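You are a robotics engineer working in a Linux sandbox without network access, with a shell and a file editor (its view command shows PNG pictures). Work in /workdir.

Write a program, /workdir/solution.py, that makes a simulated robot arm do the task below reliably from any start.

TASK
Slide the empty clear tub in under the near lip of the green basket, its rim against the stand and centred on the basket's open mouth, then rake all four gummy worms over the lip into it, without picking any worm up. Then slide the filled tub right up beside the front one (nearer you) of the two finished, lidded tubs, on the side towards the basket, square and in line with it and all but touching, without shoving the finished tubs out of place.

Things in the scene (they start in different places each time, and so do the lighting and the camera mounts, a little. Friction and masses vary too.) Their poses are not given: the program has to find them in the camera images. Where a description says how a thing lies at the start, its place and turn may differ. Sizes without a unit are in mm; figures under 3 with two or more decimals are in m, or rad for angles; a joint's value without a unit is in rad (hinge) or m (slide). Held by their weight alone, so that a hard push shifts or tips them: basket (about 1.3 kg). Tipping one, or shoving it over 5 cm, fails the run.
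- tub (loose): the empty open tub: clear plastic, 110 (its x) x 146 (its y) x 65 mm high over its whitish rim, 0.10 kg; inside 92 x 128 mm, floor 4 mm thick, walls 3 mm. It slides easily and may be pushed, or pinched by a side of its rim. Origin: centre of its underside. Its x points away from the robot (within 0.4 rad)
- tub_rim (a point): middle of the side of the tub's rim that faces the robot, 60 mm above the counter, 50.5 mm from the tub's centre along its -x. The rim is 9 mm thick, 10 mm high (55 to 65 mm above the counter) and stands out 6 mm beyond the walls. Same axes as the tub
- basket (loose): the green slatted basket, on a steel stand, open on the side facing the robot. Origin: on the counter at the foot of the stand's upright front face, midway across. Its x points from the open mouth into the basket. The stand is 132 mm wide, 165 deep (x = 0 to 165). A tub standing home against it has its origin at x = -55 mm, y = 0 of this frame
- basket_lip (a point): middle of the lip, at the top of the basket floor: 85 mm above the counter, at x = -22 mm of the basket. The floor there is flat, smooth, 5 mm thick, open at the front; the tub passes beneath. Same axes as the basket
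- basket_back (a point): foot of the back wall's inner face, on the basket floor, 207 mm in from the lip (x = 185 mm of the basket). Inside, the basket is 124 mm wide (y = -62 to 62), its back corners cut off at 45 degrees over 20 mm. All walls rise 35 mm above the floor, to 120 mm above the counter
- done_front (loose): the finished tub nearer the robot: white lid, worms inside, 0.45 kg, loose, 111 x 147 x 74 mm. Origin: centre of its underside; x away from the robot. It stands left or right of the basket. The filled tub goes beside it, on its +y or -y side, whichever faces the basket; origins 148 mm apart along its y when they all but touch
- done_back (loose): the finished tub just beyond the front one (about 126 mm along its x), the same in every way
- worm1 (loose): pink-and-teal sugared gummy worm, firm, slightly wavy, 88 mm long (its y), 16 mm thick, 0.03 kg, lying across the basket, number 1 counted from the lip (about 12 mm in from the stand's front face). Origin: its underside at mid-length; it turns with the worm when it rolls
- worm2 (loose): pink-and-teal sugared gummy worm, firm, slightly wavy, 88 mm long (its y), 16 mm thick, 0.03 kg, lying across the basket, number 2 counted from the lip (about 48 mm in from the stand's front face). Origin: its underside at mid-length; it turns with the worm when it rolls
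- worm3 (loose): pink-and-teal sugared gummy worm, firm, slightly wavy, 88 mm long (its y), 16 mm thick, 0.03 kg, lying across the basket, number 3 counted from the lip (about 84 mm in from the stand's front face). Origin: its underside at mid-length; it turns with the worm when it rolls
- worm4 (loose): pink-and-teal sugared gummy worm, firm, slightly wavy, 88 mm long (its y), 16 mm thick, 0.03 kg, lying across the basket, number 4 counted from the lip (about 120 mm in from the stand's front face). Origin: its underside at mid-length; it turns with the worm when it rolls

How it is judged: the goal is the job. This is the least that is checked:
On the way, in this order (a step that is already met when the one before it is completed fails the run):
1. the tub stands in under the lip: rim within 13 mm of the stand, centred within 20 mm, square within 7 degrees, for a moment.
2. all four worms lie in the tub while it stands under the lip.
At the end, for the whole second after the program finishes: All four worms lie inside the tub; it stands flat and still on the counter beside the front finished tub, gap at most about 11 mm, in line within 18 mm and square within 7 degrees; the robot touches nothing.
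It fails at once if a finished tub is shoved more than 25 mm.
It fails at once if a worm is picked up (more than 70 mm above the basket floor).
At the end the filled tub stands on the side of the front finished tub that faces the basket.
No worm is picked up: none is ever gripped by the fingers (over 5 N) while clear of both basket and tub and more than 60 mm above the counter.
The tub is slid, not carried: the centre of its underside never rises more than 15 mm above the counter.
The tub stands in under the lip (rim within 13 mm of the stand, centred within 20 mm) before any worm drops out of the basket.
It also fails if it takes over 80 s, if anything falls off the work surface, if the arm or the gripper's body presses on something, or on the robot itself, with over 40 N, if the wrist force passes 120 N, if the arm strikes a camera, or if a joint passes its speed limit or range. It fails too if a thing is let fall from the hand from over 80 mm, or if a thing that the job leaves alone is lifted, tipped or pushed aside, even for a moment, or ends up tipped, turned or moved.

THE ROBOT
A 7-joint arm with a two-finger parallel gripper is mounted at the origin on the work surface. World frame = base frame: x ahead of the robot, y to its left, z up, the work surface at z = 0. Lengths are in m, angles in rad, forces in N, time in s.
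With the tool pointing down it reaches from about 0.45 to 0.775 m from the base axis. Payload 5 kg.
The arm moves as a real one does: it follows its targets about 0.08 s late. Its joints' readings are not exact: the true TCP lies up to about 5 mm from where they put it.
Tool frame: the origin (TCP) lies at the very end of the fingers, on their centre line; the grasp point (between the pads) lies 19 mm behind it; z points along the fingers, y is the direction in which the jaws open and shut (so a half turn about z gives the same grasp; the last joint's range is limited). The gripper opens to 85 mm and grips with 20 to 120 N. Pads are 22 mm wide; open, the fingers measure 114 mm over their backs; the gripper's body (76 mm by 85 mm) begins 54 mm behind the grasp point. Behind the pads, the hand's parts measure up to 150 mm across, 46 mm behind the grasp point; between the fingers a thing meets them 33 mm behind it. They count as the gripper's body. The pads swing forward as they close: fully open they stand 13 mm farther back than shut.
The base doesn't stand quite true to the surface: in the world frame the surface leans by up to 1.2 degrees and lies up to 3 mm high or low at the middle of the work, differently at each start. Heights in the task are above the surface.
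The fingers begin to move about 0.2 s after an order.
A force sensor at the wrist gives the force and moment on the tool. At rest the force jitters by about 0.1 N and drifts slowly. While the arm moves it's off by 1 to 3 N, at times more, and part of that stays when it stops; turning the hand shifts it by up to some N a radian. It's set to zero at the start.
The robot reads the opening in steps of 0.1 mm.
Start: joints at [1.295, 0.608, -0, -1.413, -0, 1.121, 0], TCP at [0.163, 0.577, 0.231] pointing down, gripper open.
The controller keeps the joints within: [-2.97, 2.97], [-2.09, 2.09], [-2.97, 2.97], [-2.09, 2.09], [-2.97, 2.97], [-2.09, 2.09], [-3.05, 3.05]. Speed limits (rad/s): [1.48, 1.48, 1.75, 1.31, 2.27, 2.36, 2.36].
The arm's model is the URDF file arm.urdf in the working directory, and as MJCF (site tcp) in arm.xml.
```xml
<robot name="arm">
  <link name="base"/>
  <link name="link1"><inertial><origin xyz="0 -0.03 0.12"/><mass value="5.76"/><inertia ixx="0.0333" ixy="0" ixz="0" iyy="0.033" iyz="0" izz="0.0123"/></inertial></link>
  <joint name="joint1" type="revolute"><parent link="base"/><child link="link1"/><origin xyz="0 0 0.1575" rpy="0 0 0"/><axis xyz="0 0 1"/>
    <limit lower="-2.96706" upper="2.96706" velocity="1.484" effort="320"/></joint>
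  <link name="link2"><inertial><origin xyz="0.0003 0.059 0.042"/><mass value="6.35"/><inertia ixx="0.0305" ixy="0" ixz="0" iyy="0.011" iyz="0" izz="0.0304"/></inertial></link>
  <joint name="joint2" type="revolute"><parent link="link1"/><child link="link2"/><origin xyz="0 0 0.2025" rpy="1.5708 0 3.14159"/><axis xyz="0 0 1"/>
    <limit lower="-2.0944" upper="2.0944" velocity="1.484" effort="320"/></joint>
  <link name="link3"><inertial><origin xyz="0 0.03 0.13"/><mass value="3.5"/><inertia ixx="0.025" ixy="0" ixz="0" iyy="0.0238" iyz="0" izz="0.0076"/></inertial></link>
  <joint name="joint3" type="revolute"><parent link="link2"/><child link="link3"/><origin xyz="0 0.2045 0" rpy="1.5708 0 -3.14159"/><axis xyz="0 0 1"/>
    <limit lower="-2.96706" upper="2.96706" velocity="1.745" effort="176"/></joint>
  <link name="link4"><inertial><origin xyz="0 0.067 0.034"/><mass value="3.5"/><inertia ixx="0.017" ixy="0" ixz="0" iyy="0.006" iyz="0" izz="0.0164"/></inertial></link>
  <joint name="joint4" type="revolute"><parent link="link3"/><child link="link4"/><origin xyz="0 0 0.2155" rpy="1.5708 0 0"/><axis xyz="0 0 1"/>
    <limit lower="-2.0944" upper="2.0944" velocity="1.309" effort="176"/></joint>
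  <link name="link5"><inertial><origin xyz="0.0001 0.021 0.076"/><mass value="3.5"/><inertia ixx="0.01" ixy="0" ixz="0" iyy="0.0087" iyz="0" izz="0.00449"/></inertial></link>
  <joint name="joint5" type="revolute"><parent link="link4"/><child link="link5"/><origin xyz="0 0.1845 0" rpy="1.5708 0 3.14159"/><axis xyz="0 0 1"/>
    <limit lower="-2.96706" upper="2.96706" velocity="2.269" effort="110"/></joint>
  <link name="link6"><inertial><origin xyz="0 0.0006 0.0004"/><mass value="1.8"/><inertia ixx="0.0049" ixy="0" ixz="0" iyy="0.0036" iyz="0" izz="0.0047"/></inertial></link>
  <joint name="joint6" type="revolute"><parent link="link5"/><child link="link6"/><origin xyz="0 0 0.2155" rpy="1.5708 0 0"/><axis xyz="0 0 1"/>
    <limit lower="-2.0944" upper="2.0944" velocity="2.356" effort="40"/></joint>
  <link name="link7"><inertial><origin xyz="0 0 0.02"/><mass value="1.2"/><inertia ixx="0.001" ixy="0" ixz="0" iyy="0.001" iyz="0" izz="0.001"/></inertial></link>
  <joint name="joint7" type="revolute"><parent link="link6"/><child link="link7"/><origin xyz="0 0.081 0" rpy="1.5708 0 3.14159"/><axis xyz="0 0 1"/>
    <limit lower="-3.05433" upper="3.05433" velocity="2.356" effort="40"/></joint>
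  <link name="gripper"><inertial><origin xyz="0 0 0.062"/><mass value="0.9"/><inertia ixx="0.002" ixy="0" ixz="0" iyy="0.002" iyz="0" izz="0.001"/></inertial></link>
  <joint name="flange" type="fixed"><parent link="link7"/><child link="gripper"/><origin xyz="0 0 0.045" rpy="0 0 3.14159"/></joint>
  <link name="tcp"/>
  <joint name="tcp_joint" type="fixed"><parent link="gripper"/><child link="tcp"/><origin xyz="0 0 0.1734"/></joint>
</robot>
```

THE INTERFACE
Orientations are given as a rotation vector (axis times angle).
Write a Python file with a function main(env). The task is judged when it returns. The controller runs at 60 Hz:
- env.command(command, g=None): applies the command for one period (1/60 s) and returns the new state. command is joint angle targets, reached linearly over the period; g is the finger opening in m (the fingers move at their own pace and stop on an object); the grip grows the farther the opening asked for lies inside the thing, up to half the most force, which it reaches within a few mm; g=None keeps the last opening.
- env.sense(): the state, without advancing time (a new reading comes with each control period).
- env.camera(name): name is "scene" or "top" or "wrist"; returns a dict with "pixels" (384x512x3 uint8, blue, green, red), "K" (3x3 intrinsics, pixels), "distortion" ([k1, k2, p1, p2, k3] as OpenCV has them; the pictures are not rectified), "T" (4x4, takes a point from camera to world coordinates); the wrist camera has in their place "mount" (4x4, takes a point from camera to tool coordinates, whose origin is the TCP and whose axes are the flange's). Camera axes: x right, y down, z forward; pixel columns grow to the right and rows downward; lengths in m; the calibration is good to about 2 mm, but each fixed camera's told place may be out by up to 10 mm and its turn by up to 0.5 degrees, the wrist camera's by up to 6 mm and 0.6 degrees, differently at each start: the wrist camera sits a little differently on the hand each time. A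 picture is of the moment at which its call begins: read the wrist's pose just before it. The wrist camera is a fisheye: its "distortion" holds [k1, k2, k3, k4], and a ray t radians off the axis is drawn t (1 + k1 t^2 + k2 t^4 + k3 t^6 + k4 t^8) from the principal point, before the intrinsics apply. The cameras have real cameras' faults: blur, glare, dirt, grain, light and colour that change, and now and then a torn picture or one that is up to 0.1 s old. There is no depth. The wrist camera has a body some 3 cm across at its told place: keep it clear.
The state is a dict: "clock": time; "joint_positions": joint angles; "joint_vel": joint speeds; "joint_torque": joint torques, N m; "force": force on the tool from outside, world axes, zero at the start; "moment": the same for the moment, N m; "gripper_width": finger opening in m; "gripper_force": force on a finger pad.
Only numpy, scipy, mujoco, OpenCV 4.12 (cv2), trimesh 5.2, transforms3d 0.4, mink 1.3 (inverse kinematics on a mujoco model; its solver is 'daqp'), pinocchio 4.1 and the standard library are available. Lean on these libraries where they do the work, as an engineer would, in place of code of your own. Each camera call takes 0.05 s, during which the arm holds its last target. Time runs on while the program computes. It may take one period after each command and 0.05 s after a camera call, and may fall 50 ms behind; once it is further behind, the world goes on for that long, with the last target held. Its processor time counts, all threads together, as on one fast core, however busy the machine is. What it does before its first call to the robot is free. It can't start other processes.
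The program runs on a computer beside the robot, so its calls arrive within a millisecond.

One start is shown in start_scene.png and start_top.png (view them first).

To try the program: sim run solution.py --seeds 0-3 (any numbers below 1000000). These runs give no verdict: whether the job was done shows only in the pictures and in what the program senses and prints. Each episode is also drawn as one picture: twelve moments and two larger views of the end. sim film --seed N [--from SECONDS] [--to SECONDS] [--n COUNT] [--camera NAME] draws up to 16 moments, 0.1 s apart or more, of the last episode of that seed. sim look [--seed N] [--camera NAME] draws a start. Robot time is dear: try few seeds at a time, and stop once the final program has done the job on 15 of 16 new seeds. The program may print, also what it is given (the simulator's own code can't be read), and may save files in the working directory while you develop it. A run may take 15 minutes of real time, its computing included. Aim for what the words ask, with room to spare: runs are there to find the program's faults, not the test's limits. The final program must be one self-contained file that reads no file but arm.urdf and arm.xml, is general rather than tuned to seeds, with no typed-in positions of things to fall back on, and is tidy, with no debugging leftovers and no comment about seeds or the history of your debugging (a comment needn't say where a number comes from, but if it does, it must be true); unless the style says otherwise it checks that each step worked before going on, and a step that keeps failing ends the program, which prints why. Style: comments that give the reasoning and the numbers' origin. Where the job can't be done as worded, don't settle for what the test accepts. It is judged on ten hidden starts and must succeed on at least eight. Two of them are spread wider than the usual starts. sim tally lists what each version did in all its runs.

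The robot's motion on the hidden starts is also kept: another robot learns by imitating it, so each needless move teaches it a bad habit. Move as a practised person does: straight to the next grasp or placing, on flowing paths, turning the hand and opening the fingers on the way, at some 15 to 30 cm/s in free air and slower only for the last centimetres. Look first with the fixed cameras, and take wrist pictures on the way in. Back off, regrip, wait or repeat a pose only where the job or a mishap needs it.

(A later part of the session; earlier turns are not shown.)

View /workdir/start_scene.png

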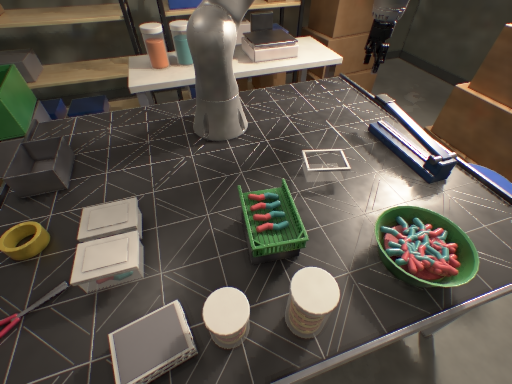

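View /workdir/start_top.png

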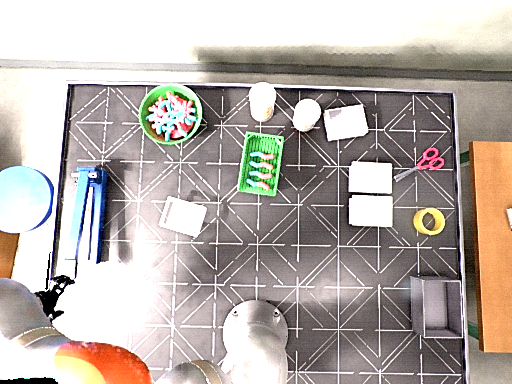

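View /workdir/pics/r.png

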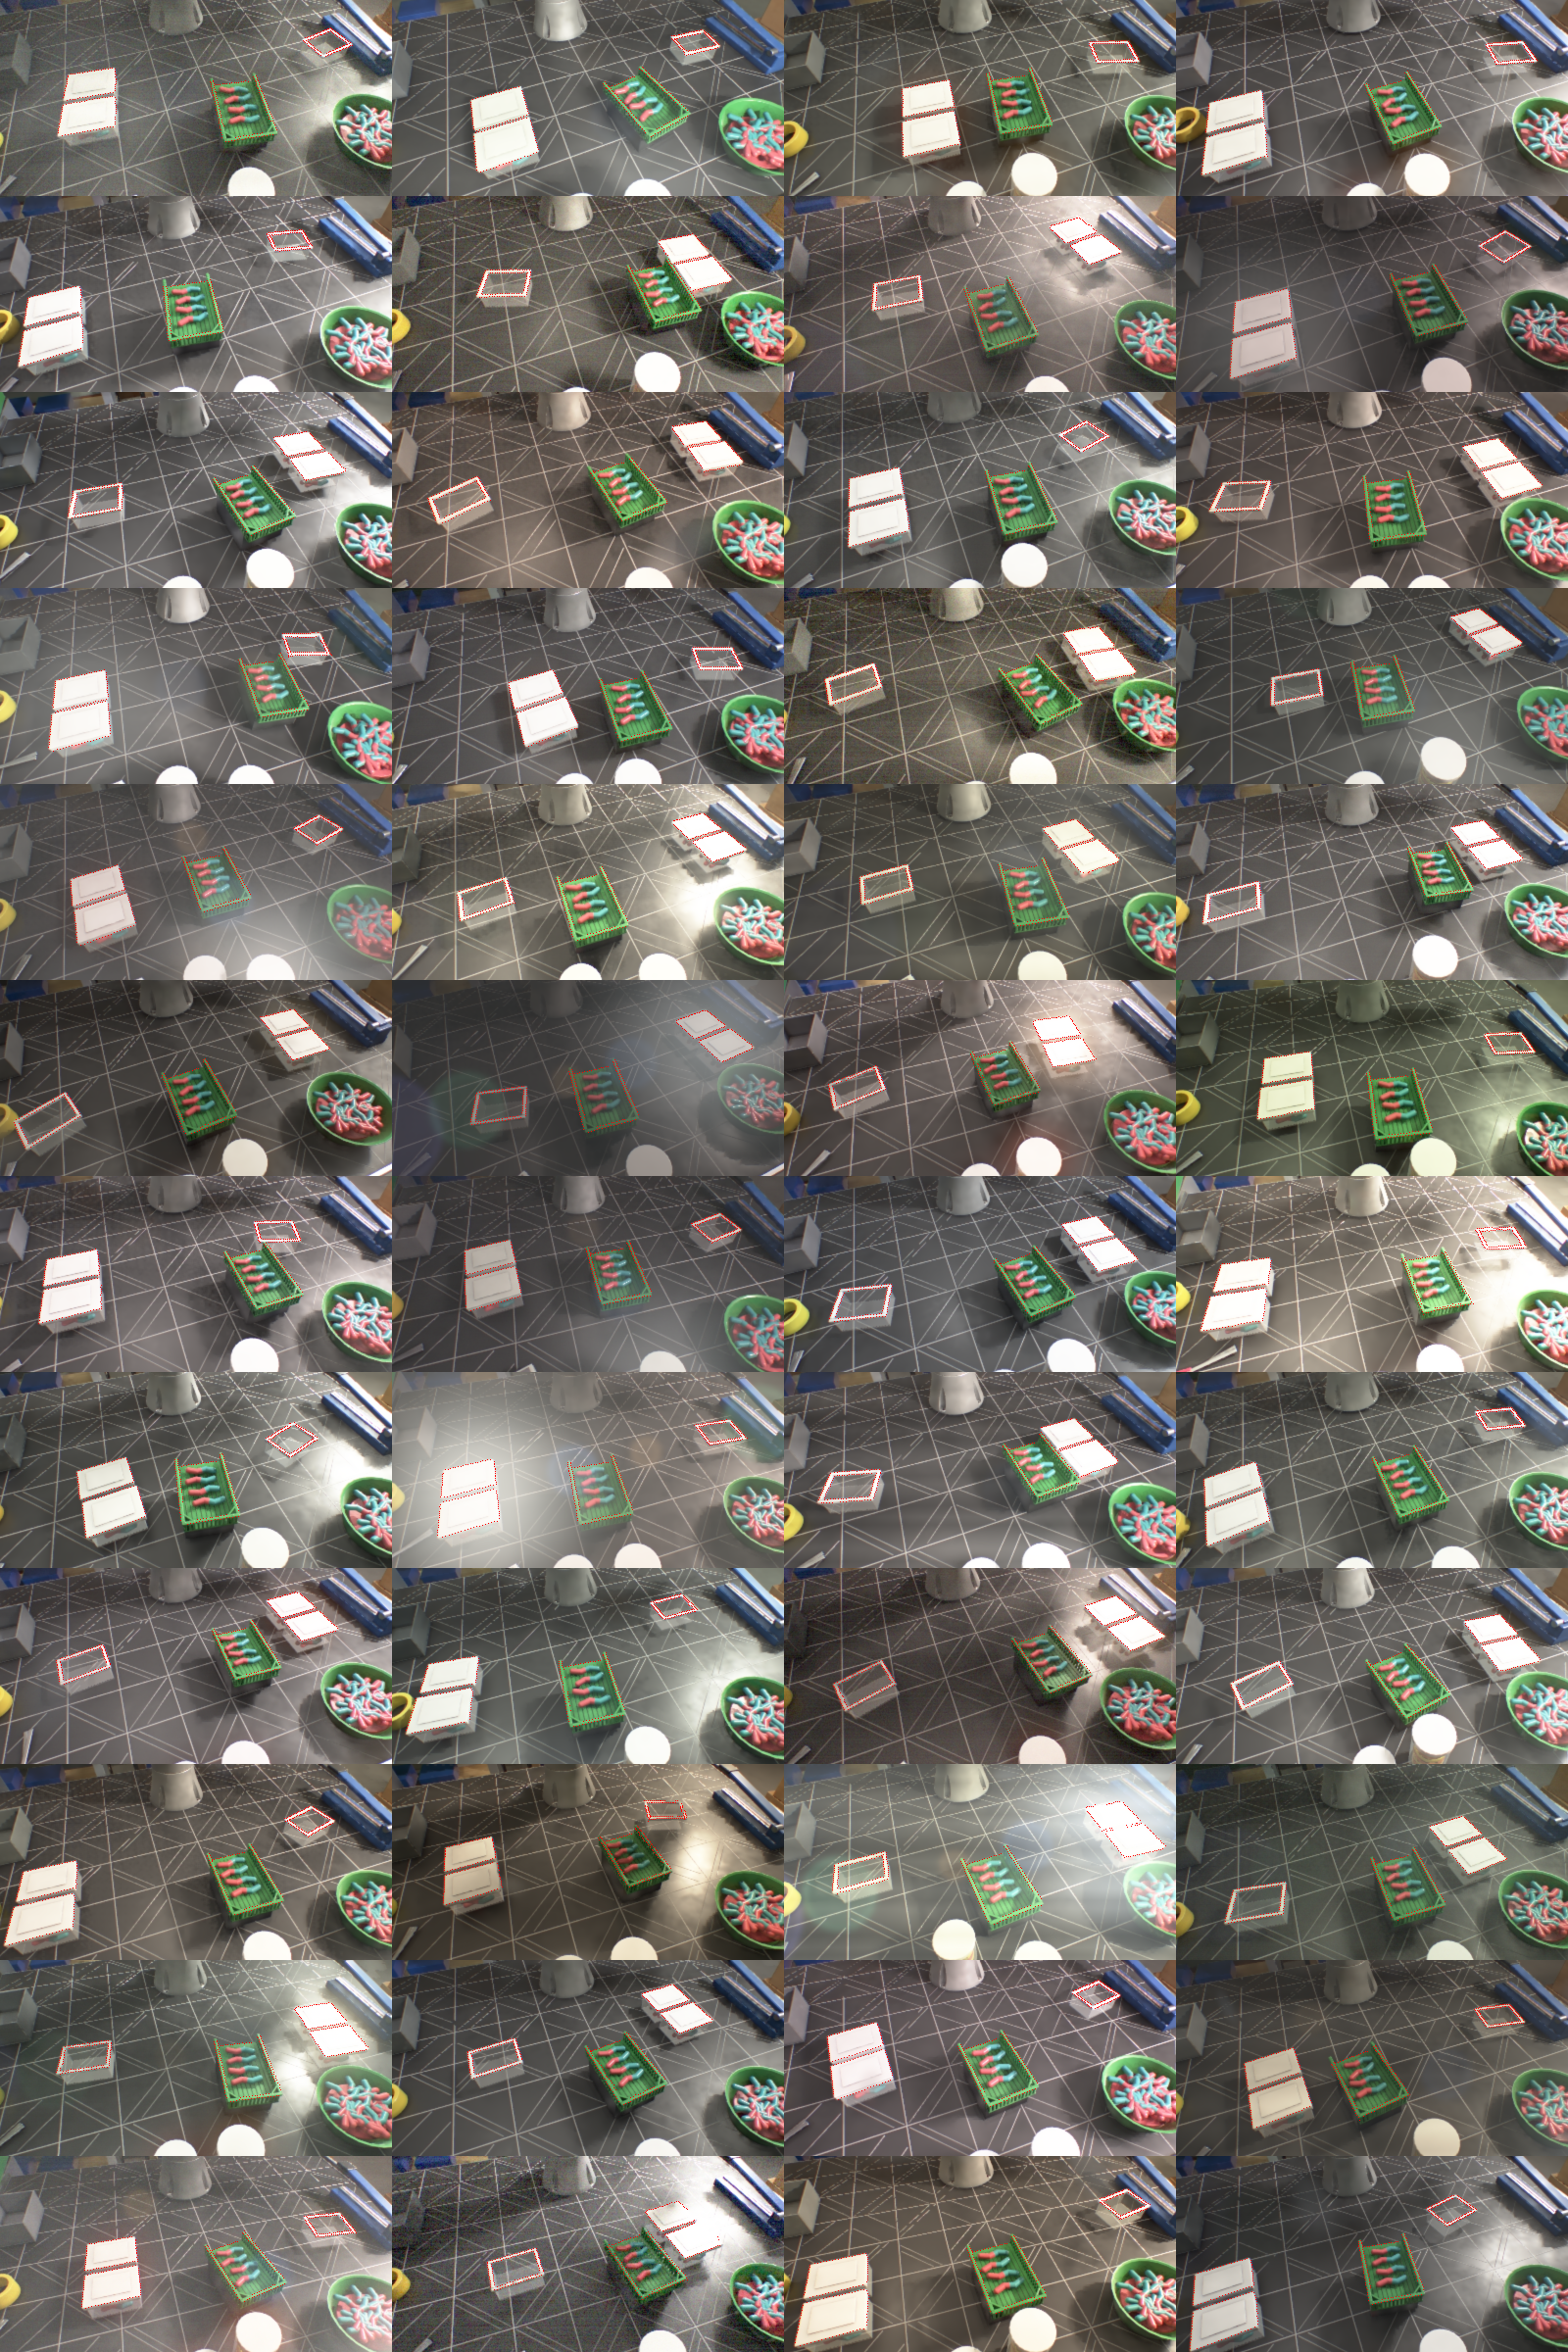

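```bash
cd /workdir; cat > tw.py <<'E'
import os; os.environ['OPENBLAS_NUM_THREADS']='1'
import pickle,time,numpy as np,cv2,part1 as S
np.set_printoptions(precision=1,suppress=True,linewidth=200)
arm=S.Arm(); d=pickle.load(open(f'data/start2.pkl','rb'))
P=[S.Picture(n,{**d[n][0],'pixels':np.median([c['pixels'] for c in d[n]],0)},d['state']) for n in('scene','top')]
sc=S.Scene(arm,S.find_things(P))
for p in P:
    for n in ('basket','done_front','done_back','tub'): sc.observe(p,n)
def DBG(k,sc,p,name,px,ac,off,good,sur,ok,edge,bs,nr,doubt):
    mm=1e3*off/(bs*nr).sum(1)
    print(' ',name,ok,'%d%% %.0f'%(100*good.mean(),sur),' '.join('%d%s:%.1f'%(e,'f' if doubt[edge==e].any() else '',np.median(mm[good&(edge==e)])) for e in np.unique(edge[good])))
    for q,q0,g in zip(px+ac*off[:,None],px,good):
        cv2.circle(im,tuple(int(v) for v in (q0+.5)*1.5),1,(255,0,0),-1)
        if g: cv2.circle(im,tuple(int(v) for v in (q+.5)*1.5),1,(0,0,255),-1)
S.DBG=DBG
out,log=pickle.load(open('data/explore.pkl','rb'));ims=[]
for rep in range(2):
  for st,o in out:
    im=cv2.resize(o['wrist']['pixels'],None,fx=1.5,fy=1.5);t=time.process_time()
    p=S.Picture('wrist',o['wrist'],st)
    for n in ('tub','basket','done_front','done_back'): sc.observe(p,n)
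    print('%.3f'%(time.process_time()-t),*[sc[k]*1e3 for k in ('wrist','counter','tub','basket','done_front')]);ims.append(im)
print({k:(sc[k]*1e3,np.sqrt(np.diag(sc.cov))[v]*1e3) for k,v in sc.part.items()})
cv2.imwrite('pics/r.png',np.vstack([np.hstack(ims[i:i+2]) for i in range(0,8,2)]))
E
python tw.py
```

View /workdir/pics/r.png

```text
  tub True 99% 5 0:-0.0 1:0.9 2:-6.4 3:7.1 4f:-1.3 5:1.5 6f:-5.4 7f:6.3
0.010 [-1.8 -1.  -0.3 -1.1 -2.7  0.8] [-0.5  4.1 15.2] [ 479.6  428.9 -305.5] [ 519.    23.6 -147.8] [ 476.5 -227.8  -84. ]
  tub True 100% 3 0f:-0.7 1:0.6 2:-0.1 3:0.3 4f:-2.3 5:1.1 6f:0.9 7f:-1.7
0.006 [-1.7 -1.3 -0.3 -2.8 -3.2  1.3] [-0.5  4.  15.3] [ 479.2  429.1 -305.5] [ 518.6   23.7 -147.7] [ 476.1 -227.6  -83.9]
  tub True 94% 2 0f:0.2 1:-0.7 3f:0.7 4f:0.3 5:0.0 6:-2.2
  basket True 89% 8 0f:2.3 1:1.2 2f:2.3 3:0.4 6:0.1
0.008 [-1.2 -1.2 -0.5 -2.2 -6.8  2. ] [-0.5  3.9 14.9] [ 479.   429.1 -306.8] [ 518.7   24.  -147.4] [ 476.2 -227.4  -83.6]
  basket True 93% 3 0:0.4 1:1.0 2f:0.9 3f:0.2 6:1.0
  done_front True 100% 2 0f:-1.0 1:0.1 2f:5.3
  done_back True 100% 2 0:1.3 1:-0.6 2f:5.5
0.010 [-1.2 -1.4 -0.6 -2.9 -6.6  2.6] [-0.3  5.4 14.4] [ 479.1  428.7 -307.6] [ 518.6   23.7 -146.4] [ 476.2 -227.1  -83.7]
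  basket True 89% 4 0:0.4 1:0.6 2f:1.5 3f:-0.2 4f:0.7 5:0.7
  done_back True 100% 2 0f:-0.4 1:0.7 2f:5.8
0.008 [-1.2 -1.5 -0.6 -3.  -6.3  2.6] [-0.2  5.9 14.1] [ 479.2  428.5 -307.7] [ 518.7   23.6 -145.9] [ 476.3 -227.   -83.6]
  basket True 93% 3 0:-0.1 1:0.5 2f:1.8 3f:-0.5 6:0.5
  done_front True 100% 2 0f:0.9 1:-0.4 2f:5.3
  done_back True 100% 2 1:-0.1 2f:6.1
0.009 [-1.2 -1.4 -0.7 -2.5 -6.1  2.7] [-0.1  5.9 14.1] [ 479.3  428.5 -307.8] [ 518.8   23.5 -145.7] [ 476.6 -226.6  -83.4]
  basket True 91% 2 0:-1.7 1f:0.4 2:-0.1 3f:0.2 6:0.2
  done_front True 100% 5 0f:1.0 1:-0.4 2f:0.2 3:3.3
  done_back True 100% 1 1:-0.2 2f:1.3
0.011 [-1.1 -1.3 -0.9 -1.9 -8.1  2.3] [-0.3  4.8 13.9] [ 479.   428.6 -308. ] [ 518.2   23.7 -146.1] [ 476.5 -227.2  -82.8]
  basket True 86% 0 1f:-0.7 2:-0.0 6:0.3
  done_front True 100% 2 0f:0.4 1:-0.1 2:-1.2 3:1.8
  done_back True 100% 2 1:-0.1 2:-1.1 3:1.6
0.010 [-1.1 -1.5 -1.1 -1.7 -7.9  2.5] [-0.5  4.  13.4] [ 478.6  428.1 -308.2] [ 517.7   23.6 -146.2] [ 476.  -227.9  -82.3]
  tub True 100% 3 0f:1.1 1:0.1 2:0.2 3:0.7 4f:-0.4 5:0.5 6f:1.1 7f:-0.4
0.007 [-1.1 -1.5 -1.1 -1.9 -8.2  2.4] [-0.5  3.9 13.6] [ 478.7  428.2 -308.7] [ 517.7   23.6 -146.2] [ 476.  -227.8  -82.4]
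  tub True 100% 2 0f:0.1 1:0.2 2:-0.0 3:0.5 4f:-2.0 5:0.5 6f:0.9 7f:-1.8
0.006 [-1.1 -1.5 -1.1 -2.1 -8.   2.4] [-0.5  3.7 13.6] [ 478.6  428.1 -308.6] [ 517.6   23.6 -146.2] [ 475.9 -227.9  -82.4]
  tub True 94% 0 0f:0.1 1:-0.3 3f:-1.1 4f:-0.2 5:0.1 6:-0.3
  basket True 90% 7 0f:1.6 1:0.9 2f:2.2 3:1.1 6:0.4
0.008 [-1.1 -1.5 -1.1 -2.  -8.1  2.5] [-0.5  3.5 13.6] [ 478.6  428.1 -308.7] [ 517.6   23.6 -146.6] [ 475.9 -227.8  -82.5]
  basket True 91% 2 0:0.4 1:0.7 2f:1.4 3f:0.2 6:0.7
  done_front True 100% 3 0f:-1.6 1:0.7 2f:5.9
  done_back True 100% 2 0:0.3 1:-0.0 2f:5.9
0.011 [-1.1 -1.5 -1.3 -1.7 -7.9  2.4] [-0.5  3.7 13.5] [ 478.6  427.9 -308.6] [ 517.6   23.5 -146.3] [ 475.8 -227.8  -82.5]
  basket True 91% 3 0:0.5 1:0.3 2f:1.8 3f:-0.2 4f:0.9 5:0.5
  done_back True 100% 2 0f:-0.1 1:0.4 2f:6.4
0.008 [-1.1 -1.5 -1.3 -1.7 -7.6  2.3] [-0.4  3.8 13.4] [ 478.6  427.8 -308.5] [ 517.6   23.5 -146. ] [ 475.8 -227.8  -82.4]
  basket True 93% 3 0:0.0 1:0.3 2f:1.9 3f:-0.5 6:0.5
  done_front True 100% 2 0f:0.4 1:-0.0 2f:6.6
  done_back True 100% 2 1:0.1 2f:7.1
0.010 [-1.1 -1.6 -1.4 -1.6 -7.6  2.3] [-0.4  3.5 13.3] [ 478.5  427.7 -308.6] [ 517.5   23.4 -146. ] [ 475.8 -227.7  -82.1]
  basket True 95% 2 0:-1.0 1f:-0.3 2:0.4 3f:-0.4 6:0.3
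  done_front True 100% 2 0f:0.5 1:-0.3 2f:1.8 3:0.9
  done_back True 100% 1 1:-0.1 2f:1.9
0.010 [-1.  -1.5 -1.5 -1.4 -8.4  2.2] [-0.4  3.3 13.4] [ 478.5  427.9 -308.7] [ 517.4   23.6 -146.1] [ 475.8 -227.6  -82.3]
  basket True 84% 0 1f:-1.1 2:0.4 6:0.1
  done_front True 100% 1 0f:0.3 1:-0.1 2:-0.5 3:0.8
  done_back True 100% 1 1:0.0 2:-0.8 3:1.0
0.010 [-1.  -1.6 -1.5 -1.4 -8.3  2.2] [-0.5  3.  13.2] [ 478.4  427.7 -308.8] [ 517.3   23.5 -146.1] [ 475.7 -227.8  -82.2]
{'scene': (array([ 1.4, -1. , -2.9, -0.5, -5.5,  4.3]), array([3. , 3. , 2.5, 3.4, 2.9, 2.5])), 'top': (array([-0.2,  5.7,  1.9, -5.3, -0.7, -3.6]), array([3.7, 3.9, 2.5, 3.4, 3. , 2.5])), 'wrist': (array([-1. , -1.6, -1.5, -1.4, -8.3,  2.2]), array([2.3, 2.2, 1.8, 2.9, 2.7, 2.4])), 'joints': (array([-0.5,  1.4, -0.4, -1.7,  1.5,  1.5,  0.5]), array([1.8, 1.7, 1.7, 1.4, 1.7, 1.7, 1.9])), 'counter': (array([-0.5,  3. , 13.2]), array([1.5, 3. , 1.4])), 'tub': (array([ 478.4,  427.7, -308.8]), array([2.5, 2.4, 2.9])), 'basket': (array([ 517.3,   23.5, -146.1]), array([2.4, 2.3, 2.6])), 'done_front': (array([ 475.7, -227.8,  -82.2]), array([2.4, 2.3, 3. ])), 'done_back': (array([ 602.1, -238.6,  -72.6]), array([2.4, 2.4, 2.9]))}
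```

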